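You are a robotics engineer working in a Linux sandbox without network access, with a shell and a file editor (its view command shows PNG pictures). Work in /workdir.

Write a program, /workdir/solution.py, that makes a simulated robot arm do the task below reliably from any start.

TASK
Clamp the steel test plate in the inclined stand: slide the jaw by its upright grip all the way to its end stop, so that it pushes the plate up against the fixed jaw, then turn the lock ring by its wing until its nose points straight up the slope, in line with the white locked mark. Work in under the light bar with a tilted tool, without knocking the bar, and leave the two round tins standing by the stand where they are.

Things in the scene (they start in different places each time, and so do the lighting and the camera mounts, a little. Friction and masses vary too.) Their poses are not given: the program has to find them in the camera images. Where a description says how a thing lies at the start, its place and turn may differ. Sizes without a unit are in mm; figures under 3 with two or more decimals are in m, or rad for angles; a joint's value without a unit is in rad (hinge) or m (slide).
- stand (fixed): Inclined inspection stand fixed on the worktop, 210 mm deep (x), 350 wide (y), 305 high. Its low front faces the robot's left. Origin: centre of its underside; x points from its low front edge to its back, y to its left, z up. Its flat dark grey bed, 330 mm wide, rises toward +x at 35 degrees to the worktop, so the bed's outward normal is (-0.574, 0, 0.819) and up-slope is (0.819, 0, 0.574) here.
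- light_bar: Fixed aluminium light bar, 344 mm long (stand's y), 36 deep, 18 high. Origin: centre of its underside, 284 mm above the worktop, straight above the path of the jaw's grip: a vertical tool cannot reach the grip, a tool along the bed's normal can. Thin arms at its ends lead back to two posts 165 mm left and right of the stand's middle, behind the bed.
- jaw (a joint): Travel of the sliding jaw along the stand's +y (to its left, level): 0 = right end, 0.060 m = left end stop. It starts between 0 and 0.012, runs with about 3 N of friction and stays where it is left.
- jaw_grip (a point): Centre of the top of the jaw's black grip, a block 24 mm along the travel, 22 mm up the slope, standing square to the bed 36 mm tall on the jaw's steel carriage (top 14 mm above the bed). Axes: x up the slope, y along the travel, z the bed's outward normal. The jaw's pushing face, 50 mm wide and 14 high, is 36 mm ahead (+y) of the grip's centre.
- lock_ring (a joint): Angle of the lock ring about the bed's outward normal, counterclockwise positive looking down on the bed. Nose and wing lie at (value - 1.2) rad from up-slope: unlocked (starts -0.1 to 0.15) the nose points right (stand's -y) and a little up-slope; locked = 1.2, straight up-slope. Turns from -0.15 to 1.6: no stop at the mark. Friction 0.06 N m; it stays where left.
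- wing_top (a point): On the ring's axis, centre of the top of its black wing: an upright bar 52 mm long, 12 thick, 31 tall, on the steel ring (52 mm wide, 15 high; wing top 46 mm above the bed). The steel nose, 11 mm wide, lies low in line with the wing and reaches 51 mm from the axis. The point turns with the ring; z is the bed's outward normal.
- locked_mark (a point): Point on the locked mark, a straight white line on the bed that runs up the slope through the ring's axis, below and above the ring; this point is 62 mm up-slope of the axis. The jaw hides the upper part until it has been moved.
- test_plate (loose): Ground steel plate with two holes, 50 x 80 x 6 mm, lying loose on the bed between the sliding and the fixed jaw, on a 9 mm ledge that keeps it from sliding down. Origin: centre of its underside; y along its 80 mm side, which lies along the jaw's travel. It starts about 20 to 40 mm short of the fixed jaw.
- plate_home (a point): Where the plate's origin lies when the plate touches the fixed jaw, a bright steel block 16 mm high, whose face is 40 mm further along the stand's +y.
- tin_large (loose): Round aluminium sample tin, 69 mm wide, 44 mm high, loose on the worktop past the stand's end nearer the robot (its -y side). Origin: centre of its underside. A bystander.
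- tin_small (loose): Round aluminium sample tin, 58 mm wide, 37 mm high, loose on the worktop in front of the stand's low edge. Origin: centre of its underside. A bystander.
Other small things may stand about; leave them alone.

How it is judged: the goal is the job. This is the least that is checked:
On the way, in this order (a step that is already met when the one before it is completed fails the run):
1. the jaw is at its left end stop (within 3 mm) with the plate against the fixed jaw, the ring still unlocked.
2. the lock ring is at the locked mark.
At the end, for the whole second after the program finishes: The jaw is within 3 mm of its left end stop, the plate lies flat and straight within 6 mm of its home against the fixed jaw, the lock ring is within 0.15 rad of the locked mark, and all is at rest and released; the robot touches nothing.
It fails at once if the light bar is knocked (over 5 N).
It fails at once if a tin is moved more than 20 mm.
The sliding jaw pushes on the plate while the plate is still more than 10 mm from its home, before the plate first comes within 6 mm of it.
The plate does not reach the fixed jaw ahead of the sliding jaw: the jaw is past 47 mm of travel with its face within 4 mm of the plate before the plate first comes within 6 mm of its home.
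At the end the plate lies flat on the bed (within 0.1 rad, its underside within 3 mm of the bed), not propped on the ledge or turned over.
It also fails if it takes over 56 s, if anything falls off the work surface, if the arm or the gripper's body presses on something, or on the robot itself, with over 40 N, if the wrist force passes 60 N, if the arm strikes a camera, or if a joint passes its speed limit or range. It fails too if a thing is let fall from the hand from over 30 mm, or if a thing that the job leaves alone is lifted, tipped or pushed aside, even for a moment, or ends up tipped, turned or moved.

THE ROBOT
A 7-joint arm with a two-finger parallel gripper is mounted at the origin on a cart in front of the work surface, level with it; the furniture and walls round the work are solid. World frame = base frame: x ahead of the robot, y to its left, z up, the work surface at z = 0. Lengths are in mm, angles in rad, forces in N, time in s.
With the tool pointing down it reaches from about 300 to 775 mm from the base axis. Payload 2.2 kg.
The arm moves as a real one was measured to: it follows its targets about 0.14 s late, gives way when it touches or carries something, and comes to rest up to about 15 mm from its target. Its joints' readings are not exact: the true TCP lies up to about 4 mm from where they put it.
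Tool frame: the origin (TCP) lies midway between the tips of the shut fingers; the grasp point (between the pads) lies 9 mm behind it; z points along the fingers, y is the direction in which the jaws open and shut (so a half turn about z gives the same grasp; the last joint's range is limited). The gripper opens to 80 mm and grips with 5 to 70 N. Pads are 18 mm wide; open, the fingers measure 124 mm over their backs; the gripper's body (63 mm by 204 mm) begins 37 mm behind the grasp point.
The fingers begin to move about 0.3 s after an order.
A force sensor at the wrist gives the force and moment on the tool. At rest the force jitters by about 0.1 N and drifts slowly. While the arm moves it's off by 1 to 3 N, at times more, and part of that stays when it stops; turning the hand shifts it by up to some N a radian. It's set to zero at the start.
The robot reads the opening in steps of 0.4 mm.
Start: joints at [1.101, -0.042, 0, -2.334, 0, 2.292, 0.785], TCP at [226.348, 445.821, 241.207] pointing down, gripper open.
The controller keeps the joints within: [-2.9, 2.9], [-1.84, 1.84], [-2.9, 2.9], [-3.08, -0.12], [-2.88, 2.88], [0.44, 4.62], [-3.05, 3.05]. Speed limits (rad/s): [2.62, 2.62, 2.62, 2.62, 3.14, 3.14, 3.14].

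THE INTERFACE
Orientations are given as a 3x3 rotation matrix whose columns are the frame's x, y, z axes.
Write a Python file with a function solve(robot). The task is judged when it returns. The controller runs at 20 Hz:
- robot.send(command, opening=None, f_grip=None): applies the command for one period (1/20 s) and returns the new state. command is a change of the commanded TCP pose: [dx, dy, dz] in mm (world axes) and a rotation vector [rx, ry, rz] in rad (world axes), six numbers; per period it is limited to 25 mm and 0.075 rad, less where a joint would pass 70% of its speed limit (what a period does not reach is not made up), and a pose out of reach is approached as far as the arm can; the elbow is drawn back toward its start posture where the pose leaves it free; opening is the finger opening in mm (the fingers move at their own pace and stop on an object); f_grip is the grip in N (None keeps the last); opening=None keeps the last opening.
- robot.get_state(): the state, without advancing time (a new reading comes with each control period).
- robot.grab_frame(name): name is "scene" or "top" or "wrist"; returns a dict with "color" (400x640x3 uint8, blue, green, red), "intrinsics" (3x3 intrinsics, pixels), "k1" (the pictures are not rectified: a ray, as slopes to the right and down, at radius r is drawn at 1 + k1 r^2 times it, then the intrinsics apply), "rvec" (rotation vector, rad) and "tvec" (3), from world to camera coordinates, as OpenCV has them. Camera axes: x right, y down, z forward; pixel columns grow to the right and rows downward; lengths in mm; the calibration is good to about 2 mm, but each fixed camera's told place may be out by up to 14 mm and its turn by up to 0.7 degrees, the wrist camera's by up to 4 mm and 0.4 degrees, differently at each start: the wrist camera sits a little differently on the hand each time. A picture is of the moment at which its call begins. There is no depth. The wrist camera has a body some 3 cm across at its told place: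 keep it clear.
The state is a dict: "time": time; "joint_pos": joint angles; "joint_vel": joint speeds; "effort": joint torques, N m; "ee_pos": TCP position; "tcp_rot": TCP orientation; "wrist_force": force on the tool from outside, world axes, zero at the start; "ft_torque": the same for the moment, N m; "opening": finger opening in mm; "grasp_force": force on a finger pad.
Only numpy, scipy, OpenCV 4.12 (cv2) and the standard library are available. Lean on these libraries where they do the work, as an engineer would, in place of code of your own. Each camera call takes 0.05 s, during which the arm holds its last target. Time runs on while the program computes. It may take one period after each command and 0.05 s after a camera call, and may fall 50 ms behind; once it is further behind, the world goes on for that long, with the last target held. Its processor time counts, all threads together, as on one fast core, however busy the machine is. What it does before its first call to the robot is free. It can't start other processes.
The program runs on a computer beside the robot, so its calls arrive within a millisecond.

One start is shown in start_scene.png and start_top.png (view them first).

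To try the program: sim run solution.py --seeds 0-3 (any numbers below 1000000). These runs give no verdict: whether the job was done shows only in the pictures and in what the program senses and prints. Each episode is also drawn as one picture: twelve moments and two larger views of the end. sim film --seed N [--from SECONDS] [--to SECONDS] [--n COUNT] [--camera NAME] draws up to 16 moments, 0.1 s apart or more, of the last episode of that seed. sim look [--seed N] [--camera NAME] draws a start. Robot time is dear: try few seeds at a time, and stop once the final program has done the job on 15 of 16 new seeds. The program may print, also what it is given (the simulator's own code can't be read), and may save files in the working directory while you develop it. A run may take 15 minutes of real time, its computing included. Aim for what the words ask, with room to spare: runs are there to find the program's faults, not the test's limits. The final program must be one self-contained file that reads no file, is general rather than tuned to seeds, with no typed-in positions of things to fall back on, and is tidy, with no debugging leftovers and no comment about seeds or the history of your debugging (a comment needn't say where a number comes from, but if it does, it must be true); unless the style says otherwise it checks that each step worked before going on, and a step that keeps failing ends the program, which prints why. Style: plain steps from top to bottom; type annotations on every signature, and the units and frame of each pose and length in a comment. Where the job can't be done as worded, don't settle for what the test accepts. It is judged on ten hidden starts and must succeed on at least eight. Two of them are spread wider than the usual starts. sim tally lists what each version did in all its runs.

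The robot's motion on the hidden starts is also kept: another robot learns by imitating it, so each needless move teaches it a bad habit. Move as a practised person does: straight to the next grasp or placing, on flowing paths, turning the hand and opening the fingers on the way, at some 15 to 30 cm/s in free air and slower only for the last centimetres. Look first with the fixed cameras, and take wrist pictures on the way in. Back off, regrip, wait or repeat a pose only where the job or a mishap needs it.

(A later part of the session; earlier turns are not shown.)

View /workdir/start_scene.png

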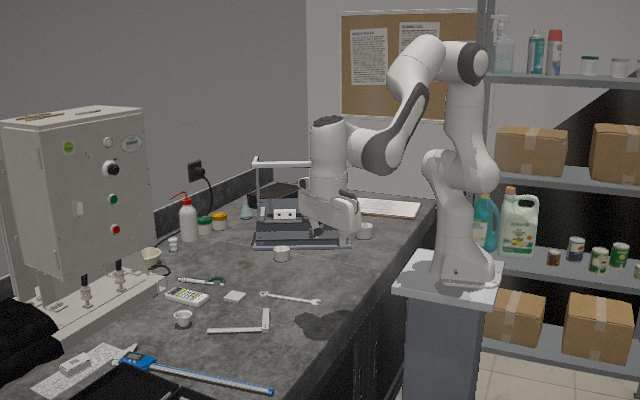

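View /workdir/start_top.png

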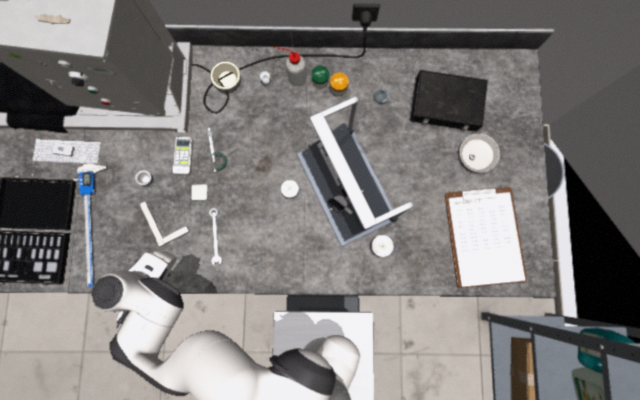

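```bash
cd /workdir; python3 - <<'E'
s=open('solution.py').read()
s=s.replace("GRIP_Y = -41.0 ","GRIP_Y = -42.0 ")
# --- cheaper vision
a=s.index("def fit_outline");b=s.index("def locate_bed")
s=s[:a]+'''def fit_outline(frame: Frame, edges: Array, layout: Array,
                reaches: Sequence[int]) -> tuple[Array, dict[int, float]]:
    """Pull the layout onto the picture's edges, looking `reaches` pixels aside in each round.

    Also returns, per moving entry and for FIXED, the share of the outline that met an edge.
    """
    prior = layout.copy()
    prior[[PITCH, ROLL]] = 0.0
    points, moves_with, brighter = visible_outline(frame, layout, 3.0)
    pixels, *nudged = project(frame, np.array([place(layout + nudge, points, moves_with) for nudge in
                                               [0.0, *np.diag(LAYOUT_SPREAD * 0.01)]]))
    jacobian = np.sum((nudged - pixels) * brighter, axis=2).T / 0.01  # pixels per standard deviation
    for reach in reaches:
        pixels = project(frame, place(layout, points, moves_with))
        offsets = np.arange(-reach, reach + 0.1, 0.25)
        strength = edge_strength(edges, pixels + offsets[:, None, None] * brighter, brighter)
        best = np.argmax(strength * np.exp(-0.5 * (offsets[:, None] / reach) ** 2), axis=0)
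        miss, clear = offsets[best], strength[best, np.arange(len(best))] > 0.15
        step = np.zeros(len(layout))
        for _ in range(4):  # least squares, reweighted to ignore stray edges
            weight = clear / np.sqrt(1 + ((miss - jacobian @ step) / (0.25 * reach)) ** 2) / 2
            step = np.linalg.lstsq(np.vstack([jacobian * weight[:, None], np.eye(len(layout))]),
                                   np.r_[miss * weight, (prior - layout) / LAYOUT_SPREAD], rcond=None)[0]
        layout = layout + step * LAYOUT_SPREAD
    met = clear & (np.abs(miss - jacobian @ step) < 2.5)
    shares = {entry: met[moves_with == entry].sum() / max(15, np.sum(moves_with == entry))
              for entry in (FIXED, TRAVEL, NOSE, PLATE)}
    return layout, shares


'''+s[b:]
s=s.replace("TRAVEL, NOSE, PLATE = range(9)\n","TRAVEL, NOSE, PLATE = range(9)\nFIXED = -1  # in place of an entry, for the parts that none of them moves\n")
a=s.index("PARTS = (");b=s.index("def project")
s=s[:a]+'''PARTS = (  # each may hide the ones before it
    Part(box((-8, 8), (-136, 128), (0,)), -1, FIXED),                       # slot
    Part(box((-102.5, -92), (-54.2, -50.8), (0,)), 1, FIXED),               # locked mark, lower part
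    Part(box((-25, 25), (-40, 40), (6,)), 1, PLATE),                        # plate
    Part(cylinder(-20, 5.5, (6,)), -1, PLATE),                              # its holes
    Part(cylinder(20, 5.5, (6,)), -1, PLATE),
    Part(box((-34.5, -25.5), (0, 135), (0, 9)), 1, FIXED),                  # ledge
    Part(box((-30, 30), (135, 151), (16,)), 1, FIXED),                      # fixed jaw
    Part(box((-6.5, 6.5), (GRIP_Y - 60, GRIP_Y - 29), (1, 8)), 1, TRAVEL),  # sliding jaw's tail
    Part(box((-21, 21), (GRIP_Y - 29, GRIP_Y + 29), (1, 14)), 1, TRAVEL),   # carriage
    Part(box((24, 51), (-5.5, 5.5), (3, 11)), 1, NOSE),                     # nose
    Part(cylinder(0, 25.8, (5, 13)), 1, NOSE),                              # ring
    Part(box((-25.5, 25.5), (-5.6, 5.6), (15, 45.5)), -1, NOSE),            # wing
    Part(box((-10.5, 10.5), (GRIP_Y - 11.7, GRIP_Y + 11.7), (15, 49.5)), -1, TRAVEL),  # grip
)
ALL_CORNERS = np.vstack([part.corners for part in PARTS])
ALL_MOVES_WITH = np.concatenate([np.full(len(part.corners), part.moves_with) for part in PARTS])


'''+s[b:]
s=s.replace("moves it, or -1","moves it, or FIXED").replace("shares[-1]","shares[FIXED]").replace("(-1, *entries)","(FIXED, *entries)")
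s=s.replace("np.sum(slopes ** 2, axis=-1, keepdims=True)","(slopes[..., :1] ** 2 + slopes[..., 1:] ** 2)")
a=s.index("    found = []\n");b=s.index("def edge_map")
s=s[:a]+'''    all_pixels = np.split(project(frame, place(layout, ALL_CORNERS, ALL_MOVES_WITH)),
                          np.cumsum([len(part.corners) for part in PARTS[:-1]]))
    found = []
    for part, pixels in zip(reversed(PARTS), reversed(all_pixels)):
        hull = cv2.convexHull(pixels.astype(np.float32), returnPoints=False).ravel()
        loop = np.hstack([part.corners, pixels])[np.r_[hull, hull[0]]]  # x, y, z, column, row
        sides = np.diff(loop, axis=0)
        ends = np.r_[0, np.cumsum(np.linalg.norm(sides[:, :3], axis=1))]
        side, share = np.divmod(np.interp(np.arange(spacing / 2, ends[-1] - 0.1, spacing), ends,
                                          np.arange(len(ends))), 1)
        along = sides[side.astype(int)]
        samples = loop[side.astype(int)] + share[:, None] * along
        inward = along[:, [4, 3]] * (-1, 1) / np.linalg.norm(along[:, 3:], axis=1, keepdims=True)
        seen = map_coordinates(hidden, samples.T[[4, 3]], order=0, cval=1) == 0
        found.append((samples[seen, :3], np.full(seen.sum(), part.moves_with), part.shade * inward[seen]))
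        polygon = np.round(pixels[hull]).astype(np.int32)
        cv2.fillConvexPoly(hidden, polygon, 1)
        cv2.polylines(hidden, [polygon], True, 1, 5)
    outline = Outline(*(np.concatenate(column) for column in zip(*found)))
    if len(outline.points) * spacing < 200:
        raise StepFailed("the stand is out of the wrist camera's view")
    return outline


'''+s[b:]
s=s.replace("visible_outline(frame, layout, 7.0)\n    steps = np.arange(-42.0, 43.0, 3.0)","visible_outline(frame, layout, 8.0)\n    steps = np.arange(-42.0, 43.0, 3.5)")
s=s[:s.index("PERIOD = 0.05")]+'''PERIOD = 0.05           # s
LAG_WINDOW = 7          # the arm trails its targets like their mean over this many periods
ACCELERATION = 500.0    # mm/s^2
LANDING_SPEED = 18.0    # mm/s
TURN_RATE = 1.3         # rad/s
BUMP_FORCE = 16.0       # N; more than this in free air is a collision
JAM_FORCE = 28.0        # N; more than this on a held part means it is stuck
TRIM_LIMIT = np.array([25.0, 25.0, 25.0, 0.08, 0.08, 0.08])  # mm, rad


class Pose(NamedTuple):
    """A TCP pose in the world frame."""
    position: Array     # mm
    turn: Rotation


def offset(start: Pose, end: Pose) -> Array:
    """The shift (mm) and rotation vector (rad) from one pose to another, world axes."""
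    return np.r_[end.position - start.position, (end.turn * start.turn.inv()).as_rotvec()]


def moved(pose: Pose, change: Array) -> Pose:
    """The pose after a shift (mm) and a rotation vector (rad), world axes."""
    return Pose(pose.position + change[:3], Rotation.from_rotvec(change[3:]) * pose.turn)


def ease(fraction: float) -> float:
    """A smooth step from 0 to 1, whose steepest slope is 1.5."""
    fraction = min(max(fraction, 0.0), 1.0)
    return fraction * fraction * (3 - 2 * fraction)


class Path:
    """A Bezier curve of the TCP, whose goal can be corrected while it is being followed."""

    def __init__(self, start: Pose, handles: Sequence[Array], goal: Pose, top_speed: float,
                 turning: tuple[float, float] = (0.0, 1.0)) -> None:
        """`handles` are world points (mm), `top_speed` is in mm/s, and the hand turns between
        the two shares of the way given in `turning`."""
        controls = np.array([start.position, *handles, goal.position])
        self.points = BPoly(controls[:, None], [0, 1])(np.linspace(0, 1, 200))
        self.distances = np.r_[0, np.cumsum(np.linalg.norm(np.diff(self.points, axis=0), axis=1))]
        self.length = self.left = self.distances[-1]    # mm in all, and still to go
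        self.start, self.first_goal, self.goal = start, goal, goal
        self.turn, self.turning = offset(start, goal)[3:], turning
        turn_time = max(1.5 * np.linalg.norm(self.turn) / TURN_RATE, PERIOD)
        self.top_speed = min(top_speed, self.length * (turning[1] - turning[0]) / turn_time)
        self.speed = 0.0
        self.correction = np.zeros(6)                   # the part of the goal's change made so far

    def advance(self) -> Pose:
        """The pose one period further on; the speed falls off toward the goal."""
        if self.left <= 0:
            return self.goal
        braking = min(np.sqrt(ACCELERATION * self.left + LANDING_SPEED ** 2), LANDING_SPEED + 3.5 * self.left)
        self.speed = min(self.speed + ACCELERATION * PERIOD, self.top_speed, braking)
        step = min(self.speed * PERIOD, self.left)
        self.correction += max(0.15, step / self.left) * (offset(self.first_goal, self.goal) - self.correction)
        self.left -= step
        done, (first, last) = self.length - self.left, self.turning
        position = np.array([np.interp(done, self.distances, axis) for axis in self.points.T])
        turn = Rotation.from_rotvec(self.turn * ease((done / self.length - first) / (last - first)))
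        return moved(Pose(position, turn * self.start.turn), self.correction)


class Arm:
    """Keeps the TCP on its targets in spite of joint friction, and yields to what it holds."""

    def __init__(self, robot: Any) -> None:
        self.robot = robot
        self.state = robot.get_state()
        self.target = self.commanded = self.pose
        self.past_targets = deque([self.target] * LAG_WINDOW, maxlen=LAG_WINDOW)
        self.trim = np.zeros(6)             # added to the target: mm and rad, world axes
        self.last_error = np.zeros(6)
        self.guided = np.zeros((3, 3))      # projects onto the directions that a held part blocks
        self.force_zero = np.zeros(3)       # N, world axes
        self.opening = OPEN                 # mm

    @property
    def pose(self) -> Pose:
        """The measured TCP pose."""
        return Pose(np.array(self.state["ee_pos"]), Rotation.from_matrix(self.state["tcp_rot"]))

    @property
    def force(self) -> Array:
        """The outside force on the tool (N, world axes)."""
        return self.state["wrist_force"] - self.force_zero

    def step(self, target: Pose, force_limit: float = np.inf) -> None:
        """Go toward the target for one period: PID where the hand is free, yielding where guided."""
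        pose = self.pose
        error = np.mean([offset(pose, past) for past in self.past_targets], axis=0)
        error[:3] -= self.guided @ error[:3]
        load = self.guided @ self.force
        excess = load * (1 - 2.0 / max(np.linalg.norm(load), 2.0))  # beyond the sensor's 2 N of error
        self.trim = np.clip(self.trim + 0.12 * error + np.r_[0.2 * excess, 0, 0, 0], -TRIM_LIMIT, TRIM_LIMIT)
        command = offset(self.commanded, moved(target, self.trim + 0.6 * error + error - self.last_error))
        command[:3] /= max(1.0, np.linalg.norm(command[:3]) / 25.0)
        command[3:] /= max(1.0, np.linalg.norm(command[3:]) / 0.075)
        self.state = self.robot.send(command, self.opening, GRIP_FORCE)
        self.commanded, self.target, self.last_error = moved(self.commanded, command), target, error
        self.past_targets.append(target)
        if np.linalg.norm(self.force) > force_limit:
            raise StepFailed(f"the hand met a force of {np.linalg.norm(self.force):.0f} N")

    def follow(self, path: Path, until: float = 0.0) -> None:
        """Follow the path in free air until `until` mm of it are left, without slowing for that."""
        while path.left > until:
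            if self.robot.get_state()["time"] - self.state["time"] > PERIOD / 2:
                self.past_targets.append(path.advance())  # make up the period that a picture took
            self.step(path.advance(), BUMP_FORCE)

    def hold_until(self, done: Callable[[], bool], seconds: float) -> bool:
        """Stay on the present target until `done`, for at most this long."""
        for _ in range(round(seconds / PERIOD)):
            if done():
                return True
            self.step(self.target)
        return done()

    def let_go_here(self) -> None:
        """Take the hand's position as its target, with no guided directions."""
        position = self.pose.position
        self.trim[:3] += self.target.position - position
        self.target = Pose(position, self.target.turn)
        self.past_targets.extend([self.target] * LAG_WINDOW)
        self.guided = np.zeros((3, 3))

    def look(self) -> Frame:
        """A wrist picture."""
        return self.robot.grab_frame("wrist")


# ---------------------------------------------------------------------------------------------
# The job
# ---------------------------------------------------------------------------------------------

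OPEN = 48.0             # mm between the fingers on the way to and from a grasp
GRIP_FORCE = 40.0       # N
GRIP_WIDTH = 24.0       # mm
WING_WIDTH = 12.0       # mm
GRASP_HEIGHT = 29.0     # bed z of the TCP on the grip and on the wing, mm
GRIP_LEAN = 0.1         # rad that the tool leans away from the light bar while on the grip
STOP_FORCE = 8.0        # N along the travel that shows the end stop
ATTEMPTS = 3


def tool_pose(layout: Array, point: Sequence[float], angle: float = 0.0, lean: float = 0.0) -> Pose:
    """The tool at a bed point (mm), turned by `angle` about the bed's normal and leaning down-slope.

    At angle 0 the fingers open along the travel and the camera is down-slope, away from the bar.
    """
    axes = bed_axes(layout)
    turn = axes @ rotation(0, -lean, 0) @ rotation(0, 0, angle) @ np.diag([-1.0, 1.0, -1.0])
    return Pose(layout[:3] + axes @ point, Rotation.from_matrix(turn))


def on_grip(layout: Array) -> Pose:
    """The grasp of the jaw's grip."""
    return tool_pose(layout, (0.0, GRIP_Y + layout[TRAVEL], GRASP_HEIGHT), lean=GRIP_LEAN)


def on_wing(layout: Array, nose: float) -> Pose:
    """The grasp of the wing when the nose is at this angle from up-slope."""
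    return tool_pose(layout, (*RING_AXIS[:2], GRASP_HEIGHT), nose)


def above(pose: Pose, layout: Array, height: float, down_slope: float = 0.0) -> Array:
    """The world point (mm) this far from the pose along the bed's normal and down its slope."""
    return pose.position + bed_axes(layout) @ (-down_slope, 0.0, height)


def is_clamped(layout: Array) -> bool:
    """Whether the jaw is at its end stop and the plate against the fixed jaw."""
    return layout[TRAVEL] > FULL_TRAVEL - 2.5 and abs(layout[PLATE] - PLATE_HOME) < 4.0


def grasp(arm: Arm, path: Path, width: float, guided: Array) -> None:
    """Finish the path and close on a part of this width (mm), which blocks the `guided` directions."""
    arm.follow(path, until=3.0)
    arm.opening = 0.0  # the fingers start late, once the hand is there
    arm.follow(path)
    arm.hold_until(lambda: arm.state["opening"] < OPEN - 4, 1.0)
    arm.force_zero = np.array(arm.state["wrist_force"])
    arm.hold_until(lambda: arm.state["opening"] < width + 8, 1.0)
    arm.guided = guided
    gripping = arm.hold_until(lambda: arm.state["grasp_force"] > GRIP_FORCE / 2, 1.0)
    if not gripping or abs(arm.state["opening"] - width) > 3:
        raise StepFailed(f"the fingers closed to {arm.state['opening']:.0f} mm, not {width:.0f} mm")


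def release(arm: Arm) -> None:
    """Ease off the load and open the fingers until they are clear of the part."""
    clear = min(arm.state["opening"] + 10, OPEN - 2)
    arm.guided, arm.opening = np.eye(3), OPEN
    arm.hold_until(lambda: arm.state["opening"] > clear and np.linalg.norm(arm.force) < BUMP_FORCE / 2, 2.0)
    arm.let_go_here()
    if arm.state["opening"] <= clear:
        raise StepFailed("the fingers did not open")


def reach_for_grip(arm: Arm, layout: Array) -> None:
    """Swing in under the light bar and grasp the grip, refining the layout on the way."""
    goal = on_grip(layout)
    height = (arm.target.position - goal.position) @ bed_axes(layout)[:, 2]
    handles = [above(goal, layout, 0.63 * height, 0.15 * height), above(goal, layout, 0.43 * height, 10.0)]
    path = Path(arm.target, handles, goal, 240.0, turning=(0.0, 0.68))
    arm.follow(path, until=230.0)
    layout[:] = locate_bed(arm.look(), layout)
    path.goal = on_grip(layout)
    arm.follow(path, until=150.0)
    layout[:] = measure(arm.look(), layout, TRAVEL, NOSE, PLATE)
    path.goal = on_grip(layout)
    arm.follow(path, until=60.0)
    layout[:] = measure(arm.look(), layout, TRAVEL)
    path.goal = on_grip(layout)
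    along = bed_axes(layout)[:, 1]
    grasp(arm, path, GRIP_WIDTH, guided=np.eye(3) - np.outer(along, along))


def slide_jaw(arm: Arm, layout: Array) -> None:
    """Push the held jaw along until it is felt to stand against its end stop."""
    along, start = bed_axes(layout)[:, 1], arm.target
    distance = max(FULL_TRAVEL - layout[TRAVEL], 2.0)
    path = Path(start, [], Pose(start.position + (distance - 1.0) * along, start.turn), 90.0)
    stopped = False
    while not stopped:
        before = arm.pose.position
        creep = Pose(arm.target.position + LANDING_SPEED * PERIOD * along, start.turn)
        arm.step(path.advance() if path.left > 0 else creep, JAM_FORCE)
        slid, speed = (arm.pose.position - start.position) @ along, (arm.pose.position - before) @ along / PERIOD
        stopped = slid > distance - 7 and speed < 3.0 and -arm.force @ along > STOP_FORCE
        if (arm.target.position - start.position) @ along > distance + 25:
            raise StepFailed("the jaw's end stop was not felt")
    layout[TRAVEL], layout[PLATE] = FULL_TRAVEL, PLATE_HOME


def reach_for_wing(arm: Arm, layout: Array) -> None:
    """Arc over to the wing and grasp it, checking on the way that the plate is clamped."""
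    goal = on_wing(layout, layout[NOSE])
    height = (arm.target.position - goal.position) @ bed_axes(layout)[:, 2]
    handles = [above(arm.target, layout, max(65.0 - height, 0.0), 25.0), above(goal, layout, 85.0)]
    path = Path(arm.target, handles, goal, 150.0, turning=(0.05, 0.9))
    arm.follow(path, until=0.5 * path.length)
    layout[:] = measure(arm.look(), layout, TRAVEL, NOSE, PLATE)
    if not is_clamped(layout):
        raise StepFailed("the plate is not clamped")
    path.goal = on_wing(layout, layout[NOSE])
    grasp(arm, path, WING_WIDTH, guided=np.eye(3))


def turn_ring(arm: Arm, layout: Array) -> None:
    """Turn the held wing about its axis until the nose points up the slope."""
    start, normal = arm.target, bed_axes(layout)[:, 2]
    turn = np.r_[0, 0, 0, offset(start, on_wing(layout, 0.0))[3:]]
    periods = round(max(1.5 * np.linalg.norm(turn) / TURN_RATE, 0.5) / PERIOD)
    for period in range(1, periods + 1):
        arm.step(moved(start, turn * ease(period / periods)), JAM_FORCE)
    if not arm.hold_until(lambda: abs(offset(arm.pose, arm.target)[3:] @ normal) < 0.04, 1.0):
        raise StepFailed("the lock ring stopped short of the mark")
    layout[NOSE] = 0.0


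def withdraw(arm: Arm, layout: Array) -> None:
    """Lift the open hand clear of the parts and the bar, to where it sees them all."""
    goal = tool_pose(layout, (-70.0, -40.0, 125.0))
    arm.follow(Path(arm.target, [above(arm.target, layout, 55.0, 5.0)], goal, 200.0, turning=(0.3, 1.0)))


def check_result(arm: Arm, layout: Array) -> None:
    """Confirm in a wrist picture that the plate is clamped and the ring is at its mark."""
    layout[:] = measure(arm.look(), layout, TRAVEL, NOSE, PLATE)
    if not is_clamped(layout):
        raise StepFailed("the plate is not clamped")
    if abs(layout[NOSE]) > 0.08:
        raise StepFailed(f"the lock ring is {layout[NOSE]:+.2f} rad from its mark")


def recover(arm: Arm, layout: Array) -> None:
    """After a failed step, let go, back off and see how the parts stand now."""
    release(arm)
    withdraw(arm, layout)
    frame = arm.look()
    layout[:] = measure(frame, locate_bed(frame, layout), TRAVEL, NOSE, PLATE)


def solve(robot: Any) -> None:
    """Clamp the plate and lock the ring; after a mishap, go on from what is still to do."""
    try:
        layout = find_stand(robot.grab_frame("top"))
    except StepFailed as failure:
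        print(f"Giving up: {failure}.")
        return
    arm = Arm(robot)
    for attempt in range(ATTEMPTS):
        try:
            if attempt > 0:
                recover(arm, layout)
            if not is_clamped(layout):
                reach_for_grip(arm, layout)
                slide_jaw(arm, layout)
                release(arm)
            reach_for_wing(arm, layout)
            turn_ring(arm, layout)
            release(arm)
            withdraw(arm, layout)
            check_result(arm, layout)
        except StepFailed as failure:
            print(f"Attempt {attempt + 1} failed: {failure}.")
        else:
            print("The plate is clamped and the ring is locked.")
            return
    arm.opening = OPEN
    arm.hold_until(lambda: arm.state["opening"] > OPEN - 2, 1.0)
    print(f"Giving up after {ATTEMPTS} attempts.")
'''
open('solution.py','w').write(s)
h=open('harness.txt').read().replace("def _s(self,t):\n    _step(self,t);","def _s(self,t,*a):\n    _step(self,t,*a);")
open('harness.txt','w').write(h)
E
python3 - <<'E'
import pickle,time
from solution import *
np.set_printoptions(precision=3,suppress=True,linewidth=160)
G=pickle.load(open('d/r0.pkl','rb'));L=find_stand(G['frames'][0])
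for i in range(3):
  t=time.process_time();L2=locate_bed(G['frames'][1],L);t1=time.process_time();L3=measure(G['frames'][2],L2,TRAVEL,NOSE,PLATE);print(t1-t,time.process_time()-t1,L3)
E
cat solution.py harness.txt > dev.py; sim run dev.py --seeds 1; python3 show.py 1
```

View /workdir/d/a.png

```text
0.03937736100000011 0.03302796799999985 [623.829   6.662  97.305  -1.283  -0.     -0.001   6.613  -1.192  72.559]
0.03025878999999998 0.03227689300000014 [623.829   6.662  97.305  -1.283  -0.     -0.001   6.613  -1.192  72.559]
0.03165551600000005 0.034747107000000055 [623.829   6.662  97.305  -1.283  -0.     -0.001   6.613  -1.192  72.559]
seed 1: ran (12.6 s)
  peaks (forces smoothed over 0.04 s; joint_speed as a share of its limit): {'wrist_N': 9.44, 'joint_speed': 0.53}
  printed:
    The plate is clamped and the ring is locked.
    rough [607.405 -55.551  96.     -0.838]
    2.15 [618.173 -72.364  96.576  -0.81   -0.001  -0.001  10.802  -1.096  63.621] [0.77 0.95 1.   1.  ]
    2.45 [617.561 -71.514  96.108  -0.812  -0.     -0.001  11.277  -1.091  63.707] [0.87 0.94 1.   1.  ]
    2.9 [616.966 -70.25   96.268  -0.813  -0.001  -0.002  11.436  -1.105  63.975] [0.85 0.93 0.97 1.  ]
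    6.7 [615.645 -70.006  96.27   -0.811   0.001  -0.003  60.044  -1.108  94.668] [0.79 0.9  0.88 1.  ]
    11.25 [618.834 -70.87   96.24   -0.808  -0.     -0.002  58.481  -0.011  94.606] [0.81 0.68 0.94 0.77]
    log 1
seed 1 drawn, picture: /workdir/pics/film_6_1.png
1 run
 0.20 v   4 [-443.5   69.7  487.7] tgt [-437.0   67.9  484.9] rot [ -37.4   53.2 -118.7] trim [ 0.1 -0.0 -0.0] F [-0.2 -0.1  0.4] Mz0.00 o80.7 g0
 0.30 v  38 [-441.7   69.8  485.6] tgt [-427.0   65.2  480.3] rot [ -37.6   53.0 -118.9] trim [ 0.6 -0.2 -0.2] F [-0.6 -0.2  0.9] Mz0.00 o80.7 g0
 0.40 v  94 [-436.0   70.2  480.1] tgt [-412.7   61.4  473.6] rot [ -37.7   52.8 -118.4] trim [ 1.6 -0.7 -0.1] F [-0.1  0.2  1.0] Mz-0.02 o78.5 g0
 0.50 v 161 [-424.0   68.5  472.6] tgt [-394.0   56.4  464.8] rot [ -37.8   52.1 -117.2] trim [ 3.0 -1.8  0.4] F [-1.5  1.4  1.5] Mz-0.04 o69.7 g0
 0.60 v 223 [-405.1   64.5  464.5] tgt [-373.0   50.8  454.7] rot [ -36.9   50.6 -114.8] trim [ 4.2 -3.2  1.3] F [-0.9  0.8  0.5] Mz-0.05 o59.9 g0
 0.70 v 249 [-382.8   58.1  456.5] tgt [-352.1   45.3  444.4] rot [ -35.6   48.6 -111.0] trim [ 4.7 -4.6  2.2] F [-0.6  0.8 -1.6] Mz-0.05 o50.7 g0
 0.80 v 252 [-360.4   50.7  447.8] tgt [-331.2   39.8  433.9] rot [ -33.7   45.9 -105.9] trim [ 4.5 -5.6  2.8] F [ 0.7 -0.9  0.3] Mz-0.04 o48.2 g0
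 0.90 v 243 [-339.0   43.5  438.0] tgt [-310.4   34.5  423.1] rot [-31.5  42.5 -99.6] trim [ 4.0 -6.1  3.2] F [-0.3  0.2  0.4] Mz-0.05 o48.2 g0
 1.00 v 237 [-318.6   37.3  427.5] tgt [-289.8   29.1  412.1] rot [-29.1  38.5 -92.3] trim [ 3.4 -6.2  3.4] F [ 1.4 -0.2  1.2] Mz-0.06 o48.2 g0
 1.10 v 235 [-298.5   32.1  416.4] tgt [-269.2   23.9  400.8] rot [-26.6  34.1 -84.3] trim [ 2.8 -6.3  3.6] F [-1.4 -1.1  1.1] Mz-0.09 o48.2 g0
 1.20 v 236 [-278.3   27.4  405.1] tgt [-248.9   18.8  389.2] rot [-24.0  29.3 -75.7] trim [ 2.5 -6.4  3.9] F [-0.7  0.5 -0.5] Mz-0.10 o48.2 g0
 1.30 v 238 [-258.1   22.7  393.5] tgt [-228.7   13.8  377.1] rot [-21.2  24.5 -66.8] trim [ 2.2 -6.6  4.2] F [ 0.7 -0.1  2.5] Mz-0.09 o48.2 g0
 1.40 v 239 [-237.9   17.9  381.7] tgt [-208.8    8.9  364.6] rot [-18.4  19.6 -57.8] trim [ 2.0 -6.9  4.5] F [-0.5  2.1 -0.3] Mz-0.11 o48.2 g0
 1.50 v 244 [-217.7   12.6  369.5] tgt [-189.2    4.1  351.6] rot [-15.8  14.6 -48.9] trim [ 1.7 -7.3  4.8] F [-0.6  0.4  0.1] Mz-0.11 o48.2 g0
 1.60 v 248 [-197.2    6.3  357.1] tgt [-170.0   -0.5  338.0] rot [-13.8   9.5 -40.2] trim [ 1.4 -7.5  5.1] F [-4.0  1.3  0.5] Mz-0.11 o48.2 g0
 1.70 v 237 [-177.5    1.9  344.4] tgt [-151.2   -4.9  323.8] rot [-11.1   5.2 -32.0] trim [ 0.9 -7.4  5.3] F [-1.1 -1.1  0.3] Mz-0.10 o48.2 g0
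 1.80 v 243 [-158.6   -2.8  330.2] tgt [-133.0   -9.1  308.7] rot [ -8.6   1.3 -24.5] trim [ 0.3 -7.5  5.3] F [-0.9  0.7  3.5] Mz-0.06 o48.2 g0
 1.90 v 241 [-140.4   -7.8  315.1] tgt [-115.6  -13.0  292.7] rot [ -6.5  -2.1 -17.8] trim [-0.2 -7.4  5.5] F [ 0.1  1.4  2.3] Mz-0.07 o48.2 g0
 2.00 v 236 [-123.0  -12.4  299.7] tgt [-99.0 -16.7 275.7] rot [ -4.5  -4.9 -12.2] trim [-0.6 -7.1  5.6] F [-1.4  0.9 -0.1] Mz-0.03 o48.2 g0
 2.10 v 231 [-105.9  -17.8  284.9] tgt [-83.6 -19.9 257.6] rot [-2.7 -7.0 -7.9] trim [-1.0 -6.7  5.7] F [-1.0  0.8  0.4] Mz-0.02 o48.2 g0
 2.25 v 210 [-83.2 -26.2 263.5] tgt [-58.4 -23.9 225.2] rot [-1.0 -8.7 -4.4] trim [-0.5 -6.0  4.2] F [-0.3  1.6 -0.8] Mz-0.06 o48.2 g0
 2.35 v 218 [-70.5 -29.4 247.4] tgt [-43.3 -26.0 202.0] rot [ 0.3 -9.4 -2.6] trim [-0.4 -4.5  2.1] F [-1.2  0.8  2.8] Mz-0.01 o48.2 g0
 2.45 v 313 [-54.8 -32.8 223.5] tgt [-31.1 -27.7 178.5] rot [ 0.9 -9.3 -2.1] trim [ 0.5 -2.8 -0.7] F [ 0.5 -1.1  1.1] Mz0.01 o48.2 g0
 2.60 v 284 [-31.3 -36.7 183.7] tgt [-17.8 -29.2 142.9] rot [ 0.0 -9.2 -1.1] trim [ 1.7 -0.7 -4.0] F [ 0.3  0.4  1.6] Mz-0.03 o48.2 g0
 2.70 v 235 [-23.7 -34.9 160.7] tgt [-11.6 -29.9 119.5] rot [ 0.2 -9.3  0.3] trim [ 1.5  1.3 -5.3] F [ 1.1 -0.2  1.4] Mz0.01 o48.2 g0
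 2.80 v 268 [-16.5 -33.7 135.8] tgt [ -7.3 -30.4  98.7] rot [ 0.2 -9.6  0.4] trim [ 1.8  2.7 -6.7] F [ 0.9 -0.1  2.4] Mz0.01 o48.2 g0
 2.90 v 260 [-10.2 -34.2 109.9] tgt [ -4.4 -30.7  80.4] rot [-0.3 -9.4  0.6] trim [ 2.0  3.7 -7.4] F [-0.5  0.3  0.6] Mz-0.02 o48.2 g0
 3.05 v 188 [ -6.0 -32.9  78.8] tgt [ -2.1 -30.7  58.2] rot [-0.6 -9.5  0.8] trim [ 2.3  4.6 -8.3] F [-0.2 -0.7 -1.6] Mz0.02 o48.2 g0
 3.15 v 140 [ -5.0 -31.6  63.6] tgt [ -1.2 -30.6  47.3] rot [-0.7 -9.6  0.7] trim [ 2.6  5.0 -7.5] F [-0.0  1.0  0.8] Mz-0.02 o48.2 g0
 3.25 v 119 [ -3.3 -30.6  51.4] tgt [ -0.6 -30.6  39.8] rot [-0.6 -9.8  0.7] trim [ 3.1  5.2 -6.9] F [-1.5  1.7 -0.4] Mz-0.00 o48.2 g0
 3.35 v  93 [ -1.7 -30.6  41.5] tgt [ -0.3 -30.6  34.7] rot [-0.6 -9.9  0.6] trim [ 3.4  5.2 -6.2] F [-0.7 -0.8 -0.3] Mz-0.00 o48.2 g0
 3.45 v  61 [ -0.6 -30.7  34.7] tgt [ -0.1 -30.6  31.2] rot [-0.6 -9.9  0.6] trim [ 3.5  5.2 -5.5] F [-0.4  0.6  0.7] Mz-0.02 o48.2 g0
 3.55 v  34 [  0.2 -30.6  30.8] tgt [  0.0 -30.6  29.0] rot [ -0.5 -10.0   0.4] trim [ 3.5  5.2 -4.7] F [-1.0  0.7  0.0] Mz-0.01 o48.2 g0
 3.65 v  16 [  0.6 -30.2  28.9] tgt [  0.0 -30.6  29.0] rot [ -0.4 -10.1   0.4] trim [ 3.4  5.2 -4.1] F [-0.8  0.6 -0.2] Mz-0.02 o48.2 g0
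 3.75 v   5 [  0.5 -29.9  28.3] tgt [  0.0 -30.6  29.0] rot [ -0.3 -10.1   0.4] trim [ 3.2  5.1 -3.7] F [-0.4  1.1  0.1] Mz-0.01 o48.2 g0
 3.85 v   2 [  0.4 -29.6  28.2] tgt [  0.0 -30.6  29.0] rot [ -0.1 -10.1   0.3] trim [ 3.1  4.9 -3.4] F [-0.8  0.9  0.3] Mz-0.01 o42.0 g0
 3.95 v   3 [  0.2 -29.7  27.9] tgt [  0.0 -30.6  29.0] rot [ -0.0 -10.0   0.3] trim [ 3.0  4.7 -3.2] F [-0.0 -0.5 -0.2] Mz-0.00 o32.1 g0
 4.05 v  13 [  0.1 -28.9  28.0] tgt [  0.0 -30.6  29.0] rot [ 0.2 -9.9  0.2] trim [ 3.0  4.5 -3.1] F [ 1.4 -1.4  1.3] Mz-0.15 o23.7 g40
 4.15 v   3 [  0.1 -28.9  27.9] tgt [  0.0 -26.8  29.0] rot [ 0.2 -9.8  0.1] trim [ 3.0  4.1 -1.8] F [ 0.7 -2.9  7.0] Mz-0.06 o23.7 g40
 4.25 v   7 [  0.1 -28.2  28.0] tgt [  0.0 -18.6  29.0] rot [ 0.3 -9.9  0.1] trim [ 3.2  4.0 -0.6] F [ 0.3 -3.4  0.4] Mz-0.01 o23.7 g40
 4.35 v  29 [  0.1 -26.1  28.1] tgt [ 0.0 -9.6 29.0] rot [  0.2 -10.1  -0.0] trim [ 3.2  4.4 -0.6] F [ 1.0 -3.9 -2.2] Mz0.05 o23.7 g40
 4.45 v  78 [  0.2 -19.5  28.1] tgt [-0.0 -0.6 29.0] rot [  0.1 -10.1  -0.1] trim [ 3.2  5.6 -0.7] F [ 0.7 -4.3 -2.1] Mz0.16 o23.7 g40
 4.55 v 103 [ 0.3 -9.6 28.1] tgt [  0.0   6.7  29.0] rot [  0.2 -10.1  -0.1] trim [ 3.2  6.9 -0.7] F [ 2.1 -2.3 -1.6] Mz0.11 o23.7 g40
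 4.65 v  81 [ 0.4 -0.8 28.1] tgt [  0.0  11.6  29.0] rot [  0.2 -10.3  -0.1] trim [ 3.3  7.8 -0.8] F [ 1.8 -4.2 -0.3] Mz0.09 o23.7 g40
 4.75 v  56 [  0.5   5.4  28.1] tgt [  0.0  15.0  29.0] rot [  0.2 -10.2  -0.1] trim [ 3.3  8.6 -0.8] F [ 0.5 -4.0  0.7] Mz0.10 o23.7 g40
 4.85 v  40 [  0.5   9.7  28.1] tgt [  0.0  17.0  29.0] rot [  0.2 -10.1  -0.1] trim [ 3.3  9.3 -0.8] F [ 0.2 -3.9  0.8] Mz0.09 o23.7 g40
 4.95 v  29 [  0.6  12.9  28.1] tgt [  0.0  18.8  29.0] rot [  0.3 -10.0  -0.1] trim [ 3.3 10.0 -0.8] F [-0.3 -5.1  1.0] Mz0.09 o23.7 g40
 5.05 v  22 [  0.6  15.2  28.1] tgt [  0.0  20.6  29.0] rot [ 0.3 -9.9 -0.1] trim [ 3.3 10.7 -0.8] F [-0.7 -4.9  1.4] Mz0.08 o23.7 g40
 5.15 v  20 [  0.6  17.2  28.1] tgt [  0.0  22.4  29.0] rot [ 0.3 -9.9 -0.1] trim [ 3.3 11.3 -0.8] F [-0.2 -4.6  1.3] Mz0.10 o23.7 g40
 5.25 v  21 [  0.7  19.3  28.1] tgt [  0.0  24.2  29.0] rot [ 0.2 -9.9 -0.1] trim [ 3.3 11.9 -0.8] F [-1.2 -4.4  0.7] Mz0.09 o23.7 g40
 5.35 v  21 [  0.7  21.5  28.1] tgt [  0.0  26.0  29.0] rot [ 0.2 -9.9 -0.1] trim [ 3.3 12.4 -0.8] F [ -2.1 -13.5   9.9] Mz-0.11 o23.7 g40
 5.45 v   1 [  0.6  21.4  28.1] tgt [  0.0  26.9  29.0] rot [-0.2 -9.9 -0.1] trim [  2.9  11.3   1.3] F [ 0.2 -7.6  0.9] Mz0.05 o23.7 g40
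 5.55 v   1 [  0.6  21.4  28.1] tgt [  0.0  26.9  29.0] rot [-0.2 -9.9 -0.1] trim [ 3.0  9.0  1.6] F [-0.1 -7.3  1.3] Mz0.04 o23.7 g40
 5.65 v   0 [  0.6  21.4  28.1] tgt [  0.0  26.9  29.0] rot [ -0.2 -10.0  -0.1] trim [ 2.9  6.9  2.0] F [-0.6 -7.0  1.3] Mz0.06 o23.7 g40
 5.75 v   9 [  0.8  21.7  28.3] tgt [  0.0  26.9  29.0] rot [ -0.1 -10.0  -0.1] trim [ 2.7  5.0  2.3] F [-0.4 -0.1  0.0] Mz0.03 o25.9 g0
 5.85 v  36 [  1.2  24.7  29.8] tgt [  0.0  26.9  29.0] rot [  0.3 -10.2   0.1] trim [ 2.7  5.0  2.3] F [ 0.2 -0.3  0.1] Mz-0.01 o34.7 g0
 5.95 v  26 [  0.9  27.2  31.1] tgt [-0.2 24.6 33.2] rot [  0.7 -10.3   0.3] trim [ 1.5  7.0  1.5] F [-0.1 -0.4  0.2] Mz0.01 o44.2 g0
 6.05 v  16 [-0.1 28.5 31.7] tgt [-3.6 23.9 41.3] rot [  0.8 -10.3   0.4] trim [ 1.6  6.3  1.4] F [ 1.0 -0.5  0.1] Mz0.01 o47.4 g0
 6.15 v  33 [-1.5 30.2 33.2] tgt [-8.1 21.6 50.9] rot [  1.0 -10.1   0.2] trim [ 1.5  5.2  2.0] F [ 0.5  0.2 -0.7] Mz0.03 o47.8 g0
 6.25 v  71 [-4.5 30.8 38.3] tgt [-12.9  18.0  60.0] rot [ 1.1 -9.8 -2.2] trim [ 1.2  3.5  3.4] F [ 0.6  0.9  0.5] Mz0.04 o47.8 g0
 6.35 v 117 [-8.8 28.4 47.8] tgt [-17.9  13.0  68.2] rot [ 0.9 -9.6 -7.5] trim [ 0.8  1.4  5.4] F [-0.5 -0.4 -0.6] Mz0.02 o48.2 g0
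 6.45 v 137 [-13.9  23.5  59.1] tgt [-23.2   6.6  75.3] rot [  0.9  -9.0 -15.2] trim [ 0.4 -0.7  7.0] F [ 0.4  0.6 -1.1] Mz0.03 o48.2 g0
 6.55 v 135 [-19.0  16.0  69.2] tgt [-28.6  -1.0  80.9] rot [  0.9  -8.2 -25.0] trim [ 0.0 -2.7  7.9] F [-0.1  0.6  2.3] Mz-0.00 o48.2 g0
 6.65 v 128 [-24.5   6.8  76.4] tgt [-34.0  -9.6  84.5] rot [  0.8  -7.1 -36.5] trim [-0.4 -4.2  8.3] F [ 1.4 -1.4 -0.2] Mz0.00 o48.2 g0
 6.80 v 119 [-32.8  -8.3  82.5] tgt [-42.2 -24.0  85.1] rot [  0.0  -5.8 -53.2] trim [-1.0 -5.6  8.8] F [-1.6 -0.1 -0.5] Mz0.03 o48.2 g0
 6.90 v 129 [-39.4 -19.4  84.0] tgt [-46.9 -33.2  81.4] rot [ -0.9  -4.8 -64.7] trim [-1.2 -5.9  9.0] F [ 0.1 -0.9 -0.3] Mz-0.00 o48.2 g0
 7.00 v 105 [-45.2 -28.4  83.1] tgt [-50.6 -40.9  74.5] rot [ -1.0  -3.5 -78.3] trim [-1.2 -5.8  8.9] F [ 0.2 -1.3  0.6] Mz-0.02 o48.2 g0
 7.10 v 109 [-49.7 -37.5  79.3] tgt [-53.2 -46.5  65.6] rot [ -0.6  -2.5 -91.4] trim [-0.9 -5.7  8.6] F [-0.3 -0.5  1.2] Mz-0.04 o48.2 g0
 7.20 v  95 [-51.9 -46.2  74.8] tgt [-54.9 -50.2  55.5] rot [  -0.5   -1.5 -100.3] trim [-0.6 -5.3  7.9] F [-1.1 -1.3  0.5] Mz-0.03 o48.2 g0
 7.30 v  97 [-53.3 -52.5  68.4] tgt [-55.7 -52.2  45.8] rot [  -0.2   -0.7 -106.7] trim [-0.6 -4.5  6.4] F [ 1.5 -2.2 -0.6] Mz-0.03 o48.2 g0
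 7.40 v 109 [-56.5 -57.7  59.4] tgt [-56.1 -53.0  39.1] rot [  -0.6   -0.2 -109.9] trim [-0.6 -3.2  4.4] F [ 0.9 -2.4  0.1] Mz-0.03 o48.2 g0
 7.50 v  94 [-57.8 -58.9  49.8] tgt [-56.2 -53.3  34.4] rot [  -0.9    0.1 -111.2] trim [-0.2 -1.5  2.6] F [ 1.5 -1.5  0.5] Mz0.00 o48.2 g0
 7.60 v  79 [-57.6 -57.5  41.6] tgt [-56.3 -53.4  31.3] rot [  -0.8    0.0 -111.6] trim [ 0.3  0.0  1.2] F [ 0.5 -0.8 -0.3] Mz0.01 o48.2 g0
 7.70 v  56 [-57.5 -56.4  35.5] tgt [-56.3 -53.4  29.7] rot [  -0.8   -0.0 -111.4] trim [ 0.6  1.0  0.3] F [ 1.0 -1.2 -0.1] Mz0.00 o48.2 g0
 7.80 v  29 [-57.3 -55.7  32.0] tgt [-56.3 -53.4  29.7] rot [  -0.7   -0.0 -111.3] trim [ 0.9  1.7 -0.1] F [ 1.0 -1.3  0.6] Mz-0.03 o48.2 g0
 7.90 v  11 [-57.0 -54.9  30.9] tgt [-56.3 -53.4  29.7] rot [  -0.6    0.0 -111.2] trim [ 1.1  2.2 -0.4] F [ 0.7 -0.9  0.0] Mz0.01 o48.2 g0
 8.00 v   7 [-56.7 -54.2  31.0] tgt [-56.3 -53.4  29.7] rot [  -0.3    0.1 -111.1] trim [ 1.3  2.6 -0.6] F [ 0.7 -0.7  0.6] Mz0.00 o42.0 g0
 8.10 v   2 [-56.6 -54.0  30.9] tgt [-56.3 -53.4  29.7] rot [  -0.2    0.2 -111.1] trim [ 1.3  2.7 -0.9] F [ 0.0 -0.2 -0.2] Mz0.01 o32.1 g0
 8.20 v   2 [-56.6 -53.9  30.7] tgt [-56.3 -53.4  29.7] rot [  -0.2    0.4 -111.0] trim [ 1.4  2.9 -1.2] F [-0.2  0.2 -0.5] Mz0.00 o22.3 g0
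 8.30 v  10 [-56.2 -53.5  30.7] tgt [-56.3 -53.4  29.7] rot [  -0.0    0.4 -111.0] trim [ 1.4  3.0 -1.3] F [ 7.0  4.0 -3.1] Mz-0.07 o12.4 g6
 8.40 v   1 [-55.8 -53.3  30.6] tgt [-56.3 -53.4  29.7] rot [   0.1    0.5 -111.0] trim [ 2.5  3.1 -1.2] F [ 1.1 -3.3  8.1] Mz0.06 o11.7 g40
 8.50 v   1 [-55.8 -53.3  30.6] tgt [-56.3 -53.4  29.7] rot [   0.1    0.6 -111.0] trim [ 2.8  2.1  1.1] F [ 1.5 -2.7  5.9] Mz0.01 o11.7 g40
 8.60 v   2 [-55.7 -53.2  30.6] tgt [-56.3 -53.4  29.7] rot [   0.2    0.7 -108.7] trim [ 3.2  1.4  2.6] F [ 0.5 -1.6  4.1] Mz-0.07 o11.7 g40
 8.70 v   3 [-55.4 -53.1  30.6] tgt [-56.3 -53.4  29.7] rot [   0.2    0.7 -103.1] trim [ 3.4  1.1  3.5] F [ 1.3 -1.2  2.6] Mz-0.08 o11.7 g40
 8.80 v   4 [-55.1 -52.9  30.7] tgt [-56.3 -53.4  29.7] rot [  0.3   0.7 -95.3] trim [ 3.7  0.9  3.9] F [ 2.1 -0.9  2.0] Mz-0.09 o11.7 g40
 8.90 v   6 [-54.6 -52.6  30.7] tgt [-56.3 -53.4  29.7] rot [  0.3   0.6 -85.3] trim [ 4.0  0.8  4.2] F [ 0.9 -1.3  1.0] Mz-0.08 o11.7 g40
 9.00 v   6 [-54.2 -52.2  30.6] tgt [-56.3 -53.4  29.7] rot [  0.4   0.5 -73.9] trim [ 4.0  0.8  4.2] F [ 1.6 -0.3  1.0] Mz-0.09 o11.7 g40
 9.10 v   7 [-53.8 -51.6  30.7] tgt [-56.3 -53.4  29.7] rot [  0.5   0.4 -61.7] trim [ 4.1  0.8  4.2] F [ 1.8  1.0 -1.1] Mz-0.10 o11.7 g40
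 9.20 v   7 [-53.3 -51.1  30.7] tgt [-56.3 -53.4  29.7] rot [  0.5   0.2 -49.2] trim [ 4.3  1.1  4.0] F [ 1.9  4.4 -4.4] Mz-0.09 o11.7 g40
 9.30 v   6 [-53.0 -50.5  30.7] tgt [-56.3 -53.4  29.7] rot [  0.6   0.1 -37.0] trim [ 4.8  2.5  2.3] F [ 0.8  4.9 -5.6] Mz-0.08 o11.7 g40
 9.40 v   6 [-52.8 -49.9  30.7] tgt [-56.3 -53.4  29.7] rot [  0.6   0.0 -25.7] trim [ 5.0  3.6  0.9] F [-0.5  3.3 -4.6] Mz-0.08 o11.7 g40
 9.50 v   5 [-52.7 -49.4  30.7] tgt [-56.3 -53.4  29.7] rot [  0.6  -0.1 -16.0] trim [ 4.9  4.4 -0.1] F [-0.3  2.8 -3.7] Mz-0.08 o11.7 g40
 9.60 v   4 [-52.6 -49.0  30.7] tgt [-56.3 -53.4  29.7] rot [ 0.6 -0.2 -8.5] trim [ 4.9  5.0 -0.7] F [ 0.0  2.8 -1.6] Mz-0.07 o11.7 g40
 9.70 v   2 [-52.6 -48.7  30.7] tgt [-56.3 -53.4  29.7] rot [ 0.6 -0.2 -3.7] trim [ 4.9  5.3 -0.8] F [ 0.9  2.2 -1.4] Mz-0.06 o11.7 g40
 9.80 v   1 [-52.6 -48.6  30.7] tgt [-56.3 -53.4  29.7] rot [ 0.5 -0.2 -1.4] trim [ 4.9  5.4 -0.9] F [ 1.1  1.2  0.4] Mz-0.06 o11.7 g40
 9.90 v   0 [-52.6 -48.5  30.6] tgt [-56.3 -53.4  29.7] rot [ 0.5 -0.2 -0.3] trim [ 4.9  5.4 -0.9] F [ 0.8  0.3  2.2] Mz-0.04 o11.7 g40
10.00 v   1 [-52.7 -48.5  30.6] tgt [-56.3 -53.4  29.7] rot [ 0.4 -0.2  0.0] trim [ 5.0  5.4 -0.6] F [ 1.0 -0.5  4.7] Mz-0.04 o11.7 g40
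10.10 v   2 [-52.7 -48.3  30.6] tgt [-56.3 -53.4  29.7] rot [ 0.4 -0.1  0.3] trim [ 5.1  5.3 -0.0] F [-0.6  0.4 -0.7] Mz-0.01 o17.9 g0
10.20 v   1 [-52.8 -48.3  30.6] tgt [-52.9 -48.3  31.9] rot [ 0.4 -0.0  0.3] trim [ 1.6  0.2 -1.0] F [-0.0  0.4 -0.3] Mz-0.00 o27.4 g0
10.30 v   6 [-53.1 -47.9  30.7] tgt [-53.5 -48.2  38.1] rot [ 0.3  0.1  0.3] trim [ 1.6  0.2 -0.9] F [ 0.3  0.2 -0.9] Mz0.01 o37.6 g0
10.40 v  26 [-53.9 -46.2  31.6] tgt [-54.7 -48.1  49.3] rot [ 0.2  0.4  0.3] trim [ 1.7  0.1 -0.3] F [-0.4  0.4 -1.3] Mz0.01 o46.0 g0
10.50 v  66 [-54.5 -43.4  36.0] tgt [-56.9 -47.5  65.4] rot [ 0.1  0.6  0.3] trim [ 1.8 -0.6  1.3] F [ 0.1  0.8 -2.5] Mz-0.00 o47.8 g0
10.60 v 137 [-55.4 -41.2  47.5] tgt [-59.8 -46.4  82.2] rot [ 0.1  0.7  0.2] trim [ 1.8 -1.8  3.7] F [ 0.6  1.7 -2.5] Mz0.00 o47.8 g0
10.70 v 191 [-56.2 -40.0  65.5] tgt [-62.7 -45.1  96.3] rot [ 0.2  0.5  0.1] trim [ 1.5 -3.4  6.2] F [ 0.8 -0.1  0.0] Mz0.01 o47.8 g0
10.80 v 192 [-58.2 -40.1  84.9] tgt [-65.4 -43.8 107.4] rot [ 0.4  0.1  0.1] trim [ 0.9 -5.0  7.8] F [-2.4  0.8  0.7] Mz0.01 o48.2 g0
10.90 v 154 [-61.6 -41.1 101.0] tgt [-67.4 -42.8 114.8] rot [ 0.5 -0.1  0.1] trim [ 0.2 -6.2  8.4] F [-0.2  0.9  1.4] Mz0.01 o48.2 g0
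11.00 v 100 [-65.0 -42.3 111.8] tgt [-68.9 -42.0 119.9] rot [ 0.4 -0.2  0.1] trim [-0.3 -6.9  8.1] F [ 0.3 -0.5  0.1] Mz-0.02 o48.2 g0
11.10 v  55 [-67.4 -42.9 117.8] tgt [-69.9 -41.4 123.3] rot [ 0.2 -0.0  0.1] trim [-0.5 -7.0  7.7] F [-0.3 -0.0  0.3] Mz-0.01 o48.2 g0
11.20 v  31 [-69.1 -42.8 121.0] tgt [-70.7 -41.0 125.6] rot [ 0.1  0.1  0.1] trim [-0.6 -6.9  7.5] F [-0.3  0.4  0.1] Mz-0.00 o48.2 g0
```

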